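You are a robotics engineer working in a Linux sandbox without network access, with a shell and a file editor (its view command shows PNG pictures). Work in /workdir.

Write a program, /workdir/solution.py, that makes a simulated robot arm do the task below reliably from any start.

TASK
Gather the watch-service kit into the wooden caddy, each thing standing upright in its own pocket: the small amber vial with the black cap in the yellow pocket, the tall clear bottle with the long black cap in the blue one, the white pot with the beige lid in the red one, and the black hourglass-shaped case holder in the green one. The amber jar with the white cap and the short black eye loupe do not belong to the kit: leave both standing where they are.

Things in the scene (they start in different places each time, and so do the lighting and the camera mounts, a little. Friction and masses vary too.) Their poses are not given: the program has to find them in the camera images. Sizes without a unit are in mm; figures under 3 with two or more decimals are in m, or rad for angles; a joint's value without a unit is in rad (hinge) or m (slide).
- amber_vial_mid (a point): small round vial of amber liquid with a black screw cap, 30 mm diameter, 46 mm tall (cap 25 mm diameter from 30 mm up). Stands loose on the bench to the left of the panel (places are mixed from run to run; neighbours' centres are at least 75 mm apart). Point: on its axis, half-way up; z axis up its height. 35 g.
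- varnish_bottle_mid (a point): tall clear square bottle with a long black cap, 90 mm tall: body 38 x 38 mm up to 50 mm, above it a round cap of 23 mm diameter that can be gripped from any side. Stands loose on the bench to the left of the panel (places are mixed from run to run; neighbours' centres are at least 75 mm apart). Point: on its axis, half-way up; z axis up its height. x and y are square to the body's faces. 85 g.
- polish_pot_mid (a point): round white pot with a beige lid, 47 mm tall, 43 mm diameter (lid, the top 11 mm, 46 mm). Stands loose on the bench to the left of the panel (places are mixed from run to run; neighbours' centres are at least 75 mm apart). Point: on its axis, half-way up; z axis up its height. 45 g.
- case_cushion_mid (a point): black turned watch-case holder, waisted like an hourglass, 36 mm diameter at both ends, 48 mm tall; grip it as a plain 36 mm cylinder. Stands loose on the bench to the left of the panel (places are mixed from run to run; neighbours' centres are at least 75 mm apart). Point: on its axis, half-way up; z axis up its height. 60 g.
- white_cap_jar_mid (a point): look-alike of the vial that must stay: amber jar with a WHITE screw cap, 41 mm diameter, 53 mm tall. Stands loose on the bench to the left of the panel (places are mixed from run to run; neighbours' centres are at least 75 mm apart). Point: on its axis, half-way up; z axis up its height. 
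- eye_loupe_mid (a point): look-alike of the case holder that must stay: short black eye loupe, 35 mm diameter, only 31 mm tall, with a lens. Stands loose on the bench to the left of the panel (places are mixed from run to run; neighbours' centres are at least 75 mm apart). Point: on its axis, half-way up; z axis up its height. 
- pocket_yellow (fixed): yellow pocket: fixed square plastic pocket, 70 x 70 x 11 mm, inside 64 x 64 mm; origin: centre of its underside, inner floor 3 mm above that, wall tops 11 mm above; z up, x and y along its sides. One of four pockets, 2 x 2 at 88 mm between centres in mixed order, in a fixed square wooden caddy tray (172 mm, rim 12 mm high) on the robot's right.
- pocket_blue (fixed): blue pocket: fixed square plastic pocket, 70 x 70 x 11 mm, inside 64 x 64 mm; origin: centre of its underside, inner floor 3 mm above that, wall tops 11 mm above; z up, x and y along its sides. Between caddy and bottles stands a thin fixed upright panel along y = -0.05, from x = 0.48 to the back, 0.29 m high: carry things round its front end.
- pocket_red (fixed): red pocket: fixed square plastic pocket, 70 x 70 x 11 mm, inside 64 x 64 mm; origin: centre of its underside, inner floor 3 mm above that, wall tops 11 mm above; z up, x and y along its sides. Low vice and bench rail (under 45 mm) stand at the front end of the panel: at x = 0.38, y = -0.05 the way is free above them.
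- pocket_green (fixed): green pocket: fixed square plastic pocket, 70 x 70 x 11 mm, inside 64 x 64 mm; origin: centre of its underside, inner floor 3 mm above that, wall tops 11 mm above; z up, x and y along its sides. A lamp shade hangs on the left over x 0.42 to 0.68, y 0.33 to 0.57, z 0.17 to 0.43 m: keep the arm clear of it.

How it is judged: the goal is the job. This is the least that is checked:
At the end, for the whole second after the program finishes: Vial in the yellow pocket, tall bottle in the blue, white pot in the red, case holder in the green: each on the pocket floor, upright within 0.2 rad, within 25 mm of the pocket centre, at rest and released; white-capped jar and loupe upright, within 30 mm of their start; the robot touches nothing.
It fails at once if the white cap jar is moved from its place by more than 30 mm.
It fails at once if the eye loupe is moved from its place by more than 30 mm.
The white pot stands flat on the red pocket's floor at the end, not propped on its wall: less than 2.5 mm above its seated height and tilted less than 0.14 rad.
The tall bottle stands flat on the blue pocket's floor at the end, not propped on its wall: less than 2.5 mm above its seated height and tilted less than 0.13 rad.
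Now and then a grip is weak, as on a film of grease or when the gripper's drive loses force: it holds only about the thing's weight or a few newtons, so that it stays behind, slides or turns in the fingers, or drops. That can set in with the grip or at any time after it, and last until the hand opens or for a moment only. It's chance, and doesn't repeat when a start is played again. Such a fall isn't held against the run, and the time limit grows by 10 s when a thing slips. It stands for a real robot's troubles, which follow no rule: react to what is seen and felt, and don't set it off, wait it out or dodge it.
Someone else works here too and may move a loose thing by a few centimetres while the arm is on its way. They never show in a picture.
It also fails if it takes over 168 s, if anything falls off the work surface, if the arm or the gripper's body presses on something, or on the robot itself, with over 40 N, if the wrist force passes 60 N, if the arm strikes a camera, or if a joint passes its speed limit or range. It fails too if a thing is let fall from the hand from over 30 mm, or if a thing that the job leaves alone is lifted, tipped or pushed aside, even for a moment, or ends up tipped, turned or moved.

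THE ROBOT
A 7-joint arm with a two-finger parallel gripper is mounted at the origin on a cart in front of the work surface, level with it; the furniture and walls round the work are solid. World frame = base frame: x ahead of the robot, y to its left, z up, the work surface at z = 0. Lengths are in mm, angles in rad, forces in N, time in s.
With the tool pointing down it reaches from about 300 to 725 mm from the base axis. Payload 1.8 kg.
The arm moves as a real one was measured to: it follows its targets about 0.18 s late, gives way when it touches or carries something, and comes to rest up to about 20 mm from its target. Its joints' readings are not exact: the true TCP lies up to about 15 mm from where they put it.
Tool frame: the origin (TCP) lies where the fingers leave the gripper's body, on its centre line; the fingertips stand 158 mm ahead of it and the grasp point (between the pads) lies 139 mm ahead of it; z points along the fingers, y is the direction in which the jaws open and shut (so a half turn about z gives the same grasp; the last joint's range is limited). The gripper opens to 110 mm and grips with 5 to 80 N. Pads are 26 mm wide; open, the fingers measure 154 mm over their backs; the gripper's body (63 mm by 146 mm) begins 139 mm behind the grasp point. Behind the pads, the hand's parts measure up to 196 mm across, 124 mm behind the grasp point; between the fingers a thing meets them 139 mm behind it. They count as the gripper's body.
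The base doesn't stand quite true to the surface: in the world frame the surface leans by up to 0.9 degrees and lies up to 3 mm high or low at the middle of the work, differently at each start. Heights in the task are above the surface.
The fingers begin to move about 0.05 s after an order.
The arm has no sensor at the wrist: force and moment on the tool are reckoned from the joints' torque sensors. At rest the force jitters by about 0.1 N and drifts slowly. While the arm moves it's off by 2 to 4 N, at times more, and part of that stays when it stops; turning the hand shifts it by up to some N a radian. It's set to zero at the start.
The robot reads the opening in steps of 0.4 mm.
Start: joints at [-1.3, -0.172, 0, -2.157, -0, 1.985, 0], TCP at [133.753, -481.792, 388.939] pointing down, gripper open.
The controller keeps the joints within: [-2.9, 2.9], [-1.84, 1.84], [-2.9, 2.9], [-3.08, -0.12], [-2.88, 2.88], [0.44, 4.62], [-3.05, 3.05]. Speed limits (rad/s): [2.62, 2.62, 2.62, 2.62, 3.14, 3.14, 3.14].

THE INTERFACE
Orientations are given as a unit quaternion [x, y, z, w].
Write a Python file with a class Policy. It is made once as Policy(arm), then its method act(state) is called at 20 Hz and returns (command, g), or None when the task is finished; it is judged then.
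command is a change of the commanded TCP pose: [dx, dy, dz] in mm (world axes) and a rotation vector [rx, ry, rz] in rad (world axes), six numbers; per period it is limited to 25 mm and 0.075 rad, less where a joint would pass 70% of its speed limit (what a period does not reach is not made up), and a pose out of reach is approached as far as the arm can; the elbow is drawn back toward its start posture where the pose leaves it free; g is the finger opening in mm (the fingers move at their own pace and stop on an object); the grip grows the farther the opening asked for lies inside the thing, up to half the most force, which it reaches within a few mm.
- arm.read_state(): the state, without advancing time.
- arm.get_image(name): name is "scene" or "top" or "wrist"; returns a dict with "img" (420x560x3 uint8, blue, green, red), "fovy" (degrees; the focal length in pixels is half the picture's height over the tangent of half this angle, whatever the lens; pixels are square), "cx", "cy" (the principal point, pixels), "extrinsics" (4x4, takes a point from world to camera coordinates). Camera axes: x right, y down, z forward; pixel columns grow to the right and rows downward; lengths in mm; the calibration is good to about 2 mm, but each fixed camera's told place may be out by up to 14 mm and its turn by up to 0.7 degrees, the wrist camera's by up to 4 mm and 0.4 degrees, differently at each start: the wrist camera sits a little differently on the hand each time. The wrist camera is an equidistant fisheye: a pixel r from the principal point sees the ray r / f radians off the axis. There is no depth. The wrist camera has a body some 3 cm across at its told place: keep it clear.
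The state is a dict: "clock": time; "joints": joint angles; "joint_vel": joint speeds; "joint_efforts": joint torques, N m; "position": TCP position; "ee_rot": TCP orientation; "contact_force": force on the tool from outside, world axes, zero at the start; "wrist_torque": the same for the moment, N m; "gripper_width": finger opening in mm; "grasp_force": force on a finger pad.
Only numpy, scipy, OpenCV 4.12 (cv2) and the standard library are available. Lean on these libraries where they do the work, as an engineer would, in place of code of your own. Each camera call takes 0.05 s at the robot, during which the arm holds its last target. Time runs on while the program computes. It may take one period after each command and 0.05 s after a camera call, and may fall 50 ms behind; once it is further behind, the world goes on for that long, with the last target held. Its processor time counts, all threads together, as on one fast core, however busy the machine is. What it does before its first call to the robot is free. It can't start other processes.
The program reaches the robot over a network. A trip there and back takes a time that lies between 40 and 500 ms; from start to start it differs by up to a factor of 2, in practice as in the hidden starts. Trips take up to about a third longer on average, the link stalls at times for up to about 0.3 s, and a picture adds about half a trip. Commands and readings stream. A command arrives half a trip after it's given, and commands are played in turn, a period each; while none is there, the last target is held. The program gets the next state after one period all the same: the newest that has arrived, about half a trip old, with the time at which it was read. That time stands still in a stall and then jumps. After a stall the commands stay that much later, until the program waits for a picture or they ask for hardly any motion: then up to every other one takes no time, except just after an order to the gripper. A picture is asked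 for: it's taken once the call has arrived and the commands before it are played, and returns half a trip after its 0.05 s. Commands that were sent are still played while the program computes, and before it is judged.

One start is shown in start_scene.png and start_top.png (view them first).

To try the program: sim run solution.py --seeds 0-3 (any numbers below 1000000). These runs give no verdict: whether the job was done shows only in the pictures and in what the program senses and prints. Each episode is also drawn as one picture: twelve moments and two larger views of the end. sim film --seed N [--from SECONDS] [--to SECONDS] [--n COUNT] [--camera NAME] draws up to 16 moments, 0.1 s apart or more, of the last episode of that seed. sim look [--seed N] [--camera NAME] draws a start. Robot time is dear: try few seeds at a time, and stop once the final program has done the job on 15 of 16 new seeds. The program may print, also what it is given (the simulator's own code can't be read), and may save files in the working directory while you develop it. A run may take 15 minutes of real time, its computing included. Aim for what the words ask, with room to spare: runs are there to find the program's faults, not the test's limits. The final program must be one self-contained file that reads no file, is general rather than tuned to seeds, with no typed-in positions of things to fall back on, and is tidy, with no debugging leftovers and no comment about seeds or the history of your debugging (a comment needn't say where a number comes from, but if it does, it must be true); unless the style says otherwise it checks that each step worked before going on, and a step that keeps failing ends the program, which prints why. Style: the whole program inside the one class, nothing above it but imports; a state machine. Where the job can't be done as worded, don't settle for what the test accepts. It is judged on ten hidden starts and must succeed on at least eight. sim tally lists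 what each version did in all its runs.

View /workdir/start_scene.png

View /workdir/start_top.png

```bash
cd /workdir; ls -la; sim --help; sim run --help; sim look --help; sim film --help; nproc; python3 -c "import cv2,scipy,numpy;print(cv2.__version__,scipy.__version__,numpy.__version__)"
```

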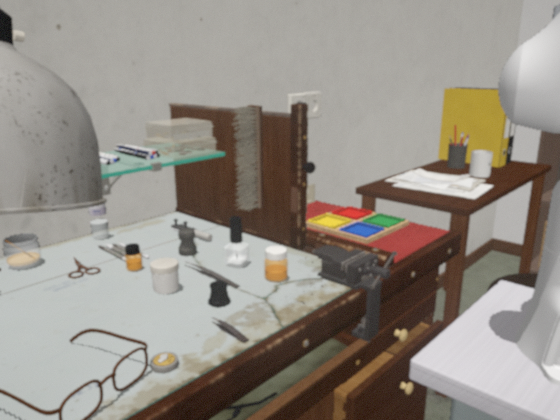

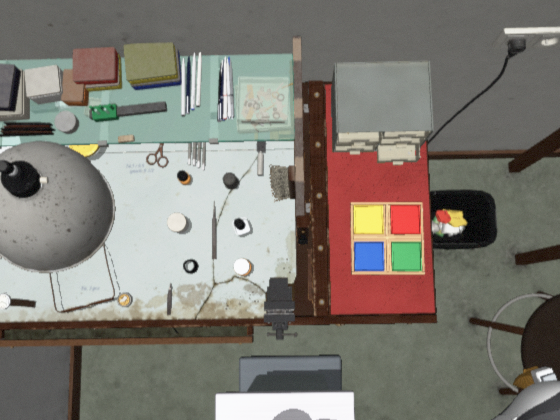

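```text
total 696
drwxr-xr-x  3 agent agent   4096 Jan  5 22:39 .
drwxr-xr-x 23 root  root    4096 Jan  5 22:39 ..
drwxr-xr-x  2 agent agent   4096 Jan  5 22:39 pics
-rw-r--r--  1 agent agent 341890 Jan  1  1970 start_scene.png
-rw-r--r--  1 agent agent 355602 Jan  1  1970 start_top.png
usage: sim [-h] {run,look,film,tally} ...

positional arguments:
  {run,look,film,tally}

options:
  -h, --help            show this help message and exit
usage: sim run [-h] [--seeds SEEDS] [--film] program

positional arguments:
  program

options:
  -h, --help     show this help message and exit
  --seeds SEEDS
  --film
usage: sim look [-h] [--seed SEED] [--camera CAMERA]

options:
  -h, --help       show this help message and exit
  --seed SEED
  --camera CAMERA
usage: sim film [-h] [--seed SEED] [--from START] [--to STOP] [--n N]
                [--camera CAMERA]

options:
  -h, --help       show this help message and exit
  --seed SEED
  --from START
  --to STOP
  --n N
  --camera CAMERA
4
4.12.0 1.16.1 2.3.5
```

```bash
cd /workdir; for s in 1 2 3; do sim look --seed $s --camera top; done; sim look --seed 1 --camera wrist; sim look --seed 1; ls pics; sim tally
```

```text
picture: /workdir/pics/look_1.png
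picture: /workdir/pics/look_2.png
picture: /workdir/pics/look_3.png
picture: /workdir/pics/look_4.png
picture: /workdir/pics/look_5.png
look_1.png
look_2.png
look_3.png
look_4.png
look_5.png
no runs yet
```

View /workdir/pics/look_1.png

View /workdir/pics/look_2.png

View /workdir/pics/look_3.png

View /workdir/pics/look_4.png

View /workdir/pics/look_5.png

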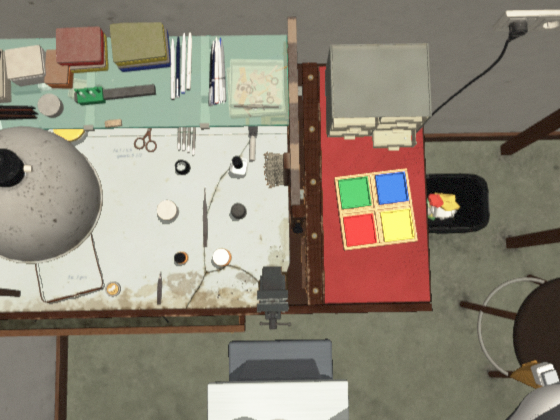

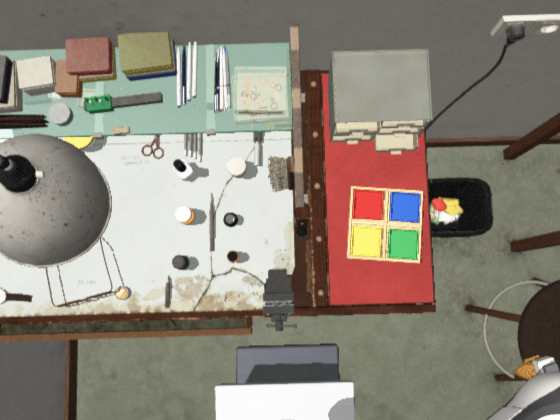

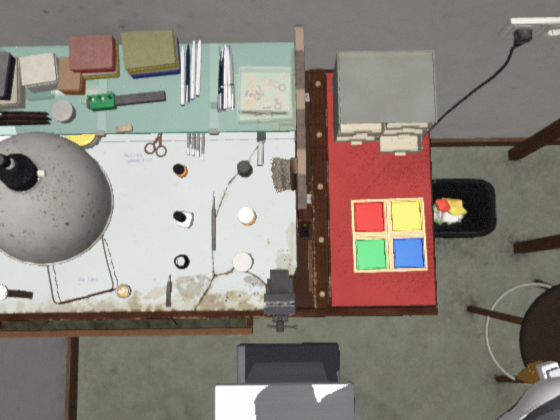

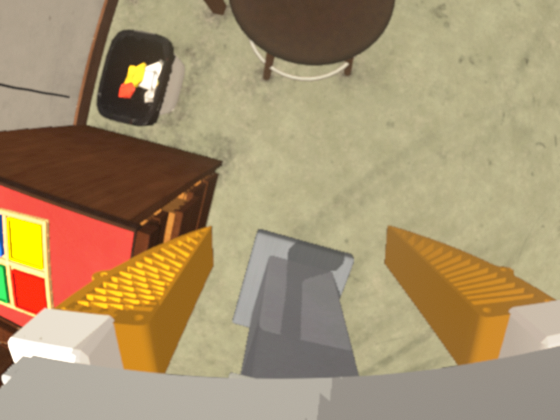

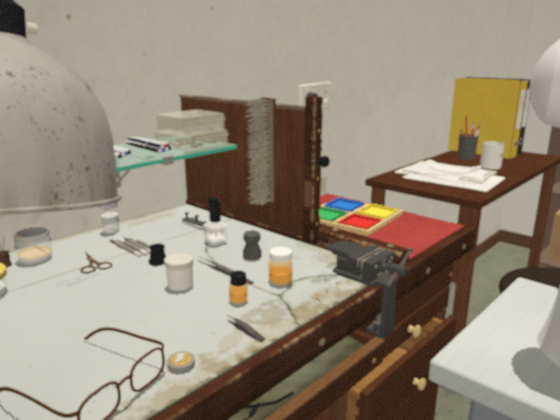

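```bash
cd /workdir; mkdir -p d; cat > probe0.py <<'E'
import numpy as np, pickle, time, os
class Policy:
    def __init__(s, arm):
        s.arm=arm
    def act(s, st):
        np.set_printoptions(precision=4,suppress=True)
        d={'st':st}
        for n in ('top','scene','wrist'):
            d[n]=s.arm.get_image(n)
            print(n,{k:v for k,v in d[n].items() if k not in('img','extrinsics')}); print(np.linalg.inv(d[n]['extrinsics'])); print(s.arm.read_state()['clock'])
        print(st)
        k=len([f for f in os.listdir('/workdir/d') if f.startswith('p0_')])
        pickle.dump(d,open('/workdir/d/p0_%d_%d.pkl'%(k,os.getpid()),'wb'))
        return None
E
sim run probe0.py --seeds 1; ls d; sim tally
```

```text
seed 1: ran (1.79 s)
  peaks (forces smoothed over 0.04 s; joint_speed as a share of its limit): {'wrist_N': 0.07, 'joint_speed': 0.0}
  printed:
    top {'fovy': 39.45722077727637, 'cx': 289.4526164213964, 'cy': 215.87704780279256}
    [[  -0.0189   -0.9956    0.0915  393.2229]
     [  -0.9998    0.0188   -0.0022  -14.3093]
     [   0.0005   -0.0916   -0.9958 1356.0259]
     [   0.        0.        0.        1.    ]]
    0.125
    scene {'fovy': 45.53567264171028, 'cx': 278.8513032151952, 'cy': 214.70032929058496}
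    [[ -0.7344  -0.2268   0.6397 -61.4537]
     [ -0.6787   0.2429  -0.6931 668.736 ]
     [  0.0018  -0.9432  -0.3323 368.6045]
     [  0.       0.       0.       1.    ]]
    0.3
    wrist {'fovy': 59.077256915313235, 'cx': 279.11156665288524, 'cy': 207.49363535739425}
    [[  -0.9635   -0.2613   -0.0589  167.8158]
     [  -0.2678    0.9392    0.215  -547.4366]
     [  -0.0009    0.2229   -0.9748  447.8669]
     [   0.        0.        0.        1.    ]]
    0.45
    {'clock': 0.0, 'joints': array([-1.3   , -0.1616,  0.    , -2.1563,  0.    ,  1.9855, -0.    ]), 'joint_vel': array([-0.0016, -0.0007,  0.0016,  0.0011,  0.0013,  0.0012,  0.0006]), 'joint_efforts': array([  0.3281, -28.6976,   0.222 ,  25.9901,   0.7864,   2.8519,
            -0.0327]), 'position': array([ 133.9521, -482.5045,  384.1086]), 'ee_rot': array([ 0.7961, -0.6052, -0.0037, -0.0028]), 'contact_force': array([0., 0., 0.]), 'wrist_torque': array([ 0.0065, -0.015 ,  0.0044]), 'grasp_force': 0.0, 'gripper_width': 110.376}
1 run
p0_0_946.pkl
version 1, probe0.py: 1 runs, on seeds 1; peak wrist force 0 N, highest fall 0 mm, largest shift of a thing to be left alone 0 mm
The program as it stands hasn't run.
```

```bash
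cd /workdir; cat > u.py <<'E'
import numpy as np, cv2, pickle, glob
from scipy.spatial.transform import Rotation as R
np.set_printoptions(precision=3,suppress=True,linewidth=150)
def foc(c): return 210/np.tan(np.radians(c['fovy'])/2)
def proj(c,P,fish=False):
    E=c['extrinsics'];p=np.asarray(P,float)@E[:3,:3].T+E[:3,3];f=foc(c)
    if fish:
        r=np.hypot(p[...,0],p[...,1])+1e-9;k=f*np.arctan2(r,p[...,2])/r
    else: k=f/p[...,2]
    return np.stack([c['cx']+k*p[...,0],c['cy']+k*p[...,1]],-1)
def ray(c,uv,fish=False):
    T=np.linalg.inv(c['extrinsics']);f=foc(c);x=(uv[0]-c['cx'])/f;y=(uv[1]-c['cy'])/f
    if fish:
        t=np.hypot(x,y);d=np.array([x/t*np.sin(t),y/t*np.sin(t),np.cos(t)])
    else: d=np.array([x,y,1.]);d/=np.linalg.norm(d)
    return T[:3,3],T[:3,:3]@d
def hit(c,uv,ax,val,fish=False):
    o,d=ray(c,uv,fish);return o+d*(val-o[ax])/d[ax]
def tri(rs):
    A=sum(np.eye(3)-np.outer(d,d) for o,d in rs);b=sum((np.eye(3)-np.outer(d,d))@o for o,d in rs);return np.linalg.solve(A,b)
def ortho(c,z=0,fish=False,x=(300,800),y=(-450,450),s=1.2):
    X,Y=np.meshgrid(np.arange(x[1],x[0],-1/s),np.arange(y[1],y[0],-1/s),indexing='ij')
    m=proj(c,np.stack([X,Y,X*0+z],-1),fish).astype('f4');im=cv2.remap(c['img'],m[...,0],m[...,1],cv2.INTER_CUBIC)
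    for a in range(x[0],x[1],50): cv2.line(im,(0,int((x[1]-a)*s)),(12,int((x[1]-a)*s)),(255,0,255));cv2.putText(im,str(a),(12,int((x[1]-a)*s)),0,.4,(255,0,255))
    for a in range(y[0],y[1],50): cv2.line(im,(int((y[1]-a)*s),0),(int((y[1]-a)*s),12),(255,0,255));cv2.putText(im,str(a),(int((y[1]-a)*s),24),0,.4,(255,0,255))
    return im
E
python3 -c "
from u import *
d=pickle.load(open(glob.glob('d/p0*')[0],'rb'))
cv2.imwrite('a.png',ortho(d['top']))
cv2.imwrite('b.png',cv2.resize(d['scene']['img'],None,fx=2.5,fy=2.5,interpolation=cv2.INTER_CUBIC))
st=d['st'];T=np.eye(4);T[:3,:3]=R.from_quat(st['ee_rot']).as_matrix();T[:3,3]=st['position']
print(np.linalg.inv(T)@np.linalg.inv(d['wrist']['extrinsics']))
print('shelf',tri([ray(d['top'],(287,122)),ray(d['scene'],(236,147))]))
print('panel',tri([ray(d['top'],(294,204)),ray(d['scene'],(315,95))]))
print('brush',tri([ray(d['top'],(265,186)),ray(d['scene'],(260,100))]),tri([ray(d['top'],(265,154)),ray(d['scene'],(246,100))]))
"
```

View /workdir/a.png

View /workdir/b.png

```text
[[  0.     -0.977  -0.214  71.033]
 [  1.      0.001  -0.001 -15.261]
 [  0.001  -0.214   0.977 -64.417]
 [  0.      0.      0.      1.   ]]
shelf [697.51  -17.957 157.886]
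panel [508.35  -30.337 275.57 ]
brush [557.085  34.316 266.57 ] [612.261  27.397 262.804]
```

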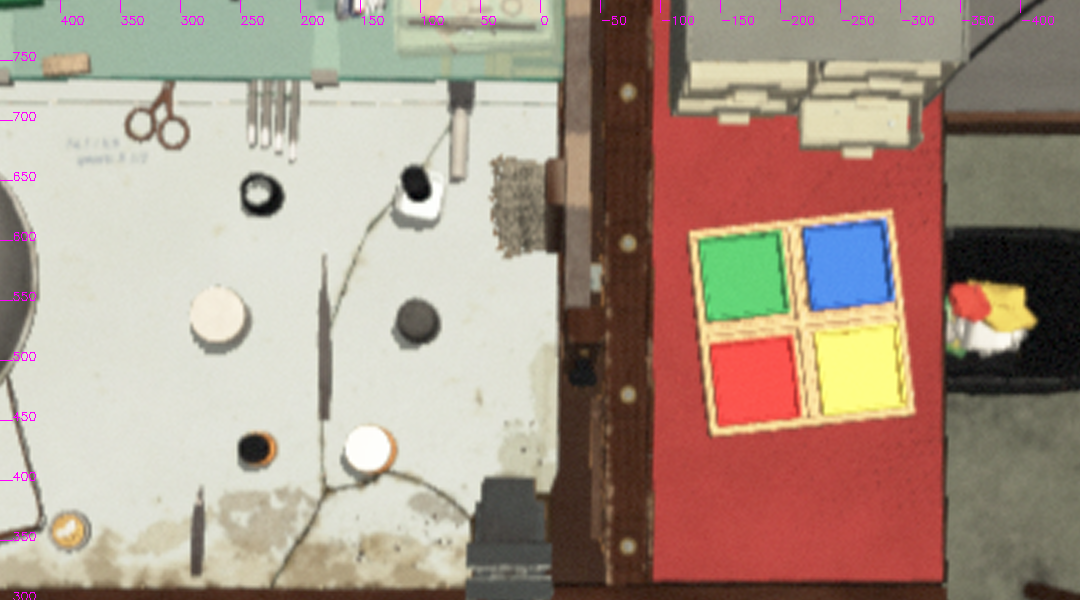

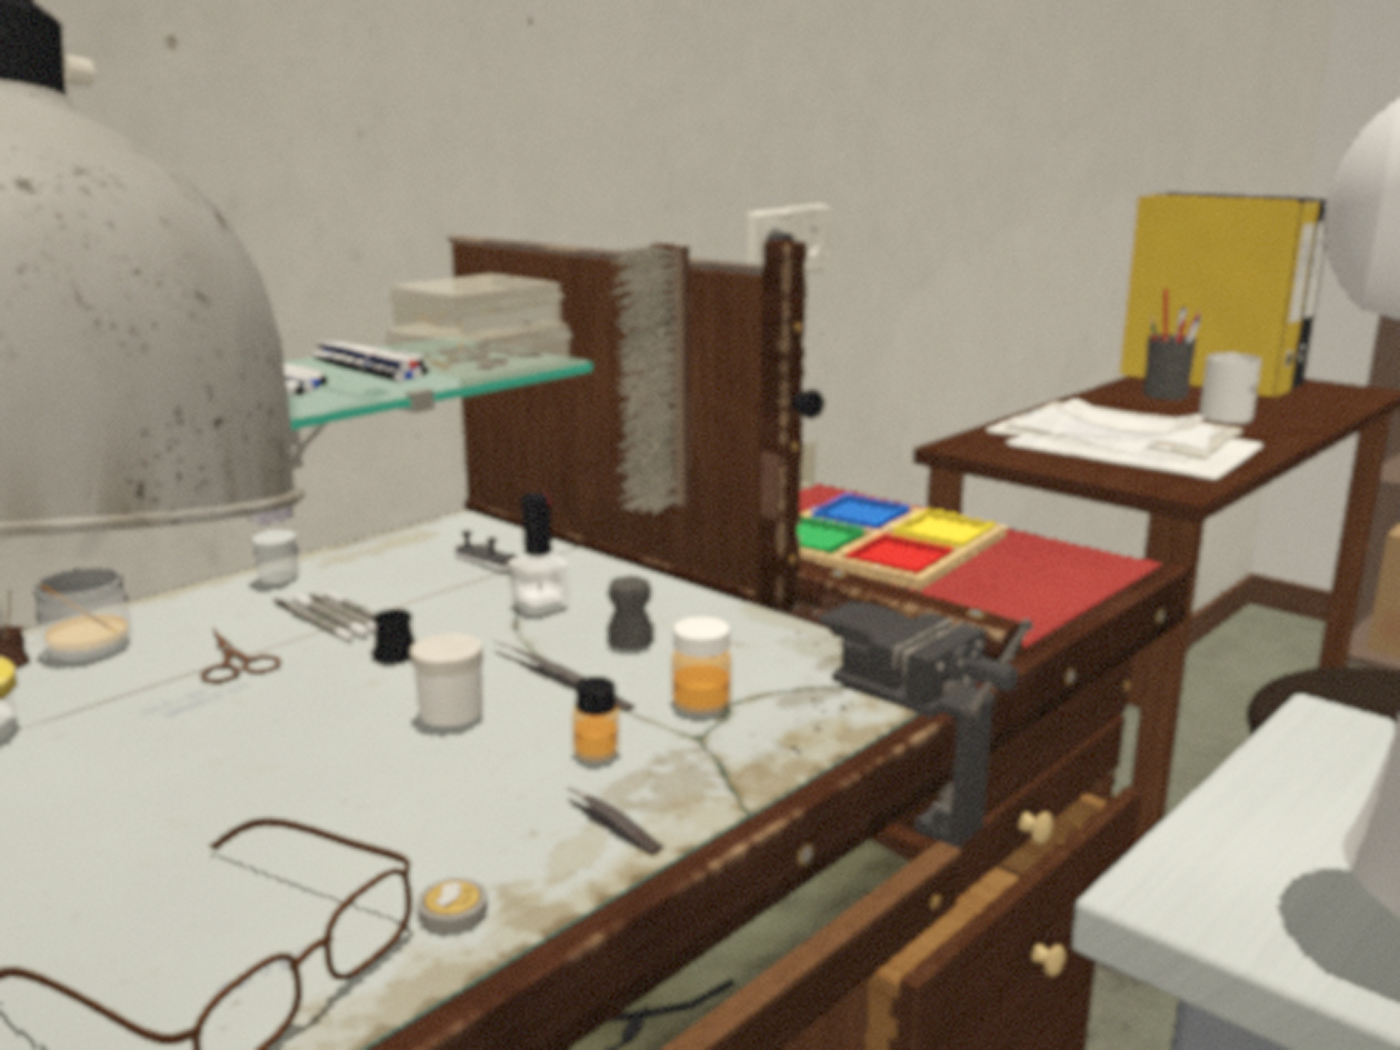

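```bash
cd /workdir; cat > probe1.py <<'E'
import numpy as np, pickle, time, os
from scipy.spatial.transform import Rotation as R
def ori(yaw,tilt=0): return R.from_euler('z',yaw)*R.from_euler('y',-tilt)*R.from_euler('x',np.pi)
class Policy:
    def __init__(s, arm):
        s.arm=arm; s.g=110; s.log=[]; s.pics=[]; s.gen=s.run()
        s.p=np.array([133.753,-481.792,388.939]); s.r=ori(-1.3)
    def act(s, st):
        s.st=st
        try: c=next(s.gen)
        except StopIteration:
            k=len([f for f in os.listdir('/workdir/d') if f.startswith('p1_')])
            pickle.dump((s.log,s.pics),open('/workdir/d/p1_%d_%d.pkl'%(k,os.getpid()),'wb')); return None
        s.log.append((st,s.p.copy(),s.r.as_quat(),s.g))
        return c,s.g
    def move(s,p,r,v=250):
        p=np.array(p,float);p0=s.p;r0=s.r;w=(r*r0.inv()).as_rotvec()
        n=int(20*max(0.6,1.57*np.linalg.norm(p-p0)/v,1.57*np.linalg.norm(w)/1.0))
        for i in range(1,n+1):
            u=.5-.5*np.cos(np.pi*i/n);pn=p0+u*(p-p0);rn=R.from_rotvec(u*w)*r0
            c=np.r_[pn-s.p,(rn*s.r.inv()).as_rotvec()];s.p=pn;s.r=rn
            yield c
        for i in range(22): yield np.zeros(6)
    def snap(s,*names):
        d={n:s.arm.get_image(n) for n in names};d['st']=s.arm.read_state();s.pics.append(d)
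        print(len(s.pics)-1,round(d['st']['clock'],2),(d['st']['position']-s.p).round(1),(R.from_quat(d['st']['ee_rot'])*s.r.inv()).as_rotvec().round(3),d['st']['contact_force'].round(1))
    def run(s):
        s.snap('top','scene','wrist')
        yield from s.move([470,-240,330],ori(0)); s.snap('wrist')
        yield from s.move([500,-240,230],ori(0)); s.snap('wrist')
        yield from s.move([480,-240,500],ori(0)); s.snap('wrist')
        yield from s.move([500,-50,500],ori(0,.3)); s.snap('wrist')
        yield from s.move([500,160,500],ori(0,.3)); s.snap('wrist')
        yield from s.move([420,150,330],ori(0,.3)); s.snap('wrist','scene','top')
        yield from s.move([520,160,300],ori(0,.3)); s.snap('wrist','scene')
        yield from s.move([420,100,280],ori(0,0)); s.snap('wrist','scene')
        s.g=60
        yield from s.move([380,220,280],ori(0.7,0)); s.snap('wrist','scene')
        s.g=0
        yield from s.move([330,220,280],ori(-0.8,0)); s.snap('wrist','scene')
        s.g=110
        yield from s.move([330,220,280],ori(-0.8,0)); s.snap('wrist','scene')
        yield from s.move([480,190,330],ori(-1.0,.5)); s.snap('wrist','scene')
E
sim run probe1.py --seeds 1
```

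```text
seed 1: ran (33.23 s)
  peaks (forces smoothed over 0.04 s; joint_speed as a share of its limit): {'wrist_N': 1.91, 'joint_speed': 0.32}
  printed:
    0 0.45 [ 0.2 -0.7 -4.8] [ 0.009  0.002 -0.   ] [-0.1  0.2  0.1]
    1 4.32 [-3.6  4.  -6.3] [ 0.016  0.01  -0.016] [ 2.1  8.7 -0.9]
    2 6.23 [ -0.6   0.5 -10.6] [0.016 0.009 0.014] [0.2 7.5 0.5]
    3 9.21 [ 2.6 -2.2 -8.2] [-0.017 -0.001 -0.008] [2.2 7.4 1. ]
    4 11.62 [ 4.8 -0.9 -4.9] [0.007 0.024 0.018] [2.5 6.1 0.6]
    5 14.18 [-3.1 -1.6 -8. ] [0.    0.017 0.015] [1.6 8.1 1.4]
    6 16.94 [ 4.8  0.9 -6.6] [-0.003  0.027  0.012] [-1.7  7.   0.6]
    7 19.02 [-1.2 -1.1 -9.9] [0.    0.022 0.012] [0.1 5.6 1.7]
    8 21.16 [ 7.3 -0.8 -7.4] [-0.016 -0.007 -0.01 ] [ 2.1  6.6 -0.9]
    9 23.65 [-0.3 -1.4 -8.1] [-0.008 -0.006 -0.012] [-0.2 10.8  1.2]
    10 27.43 [ 6.9  3.3 -8.4] [0.006 0.006 0.015] [ 2.7  2.3 -1.6]
    11 29.46 [ 6.5  3.4 -8.1] [0.007 0.006 0.013] [ 3.5  2.8 -1.7]
    12 31.9 [-0.8 -0.1 -9.5] [0.016 0.014 0.018] [0.2 4.4 1.8]
seed 1 drawn, picture: /workdir/pics/film_2_1.png
1 run
```

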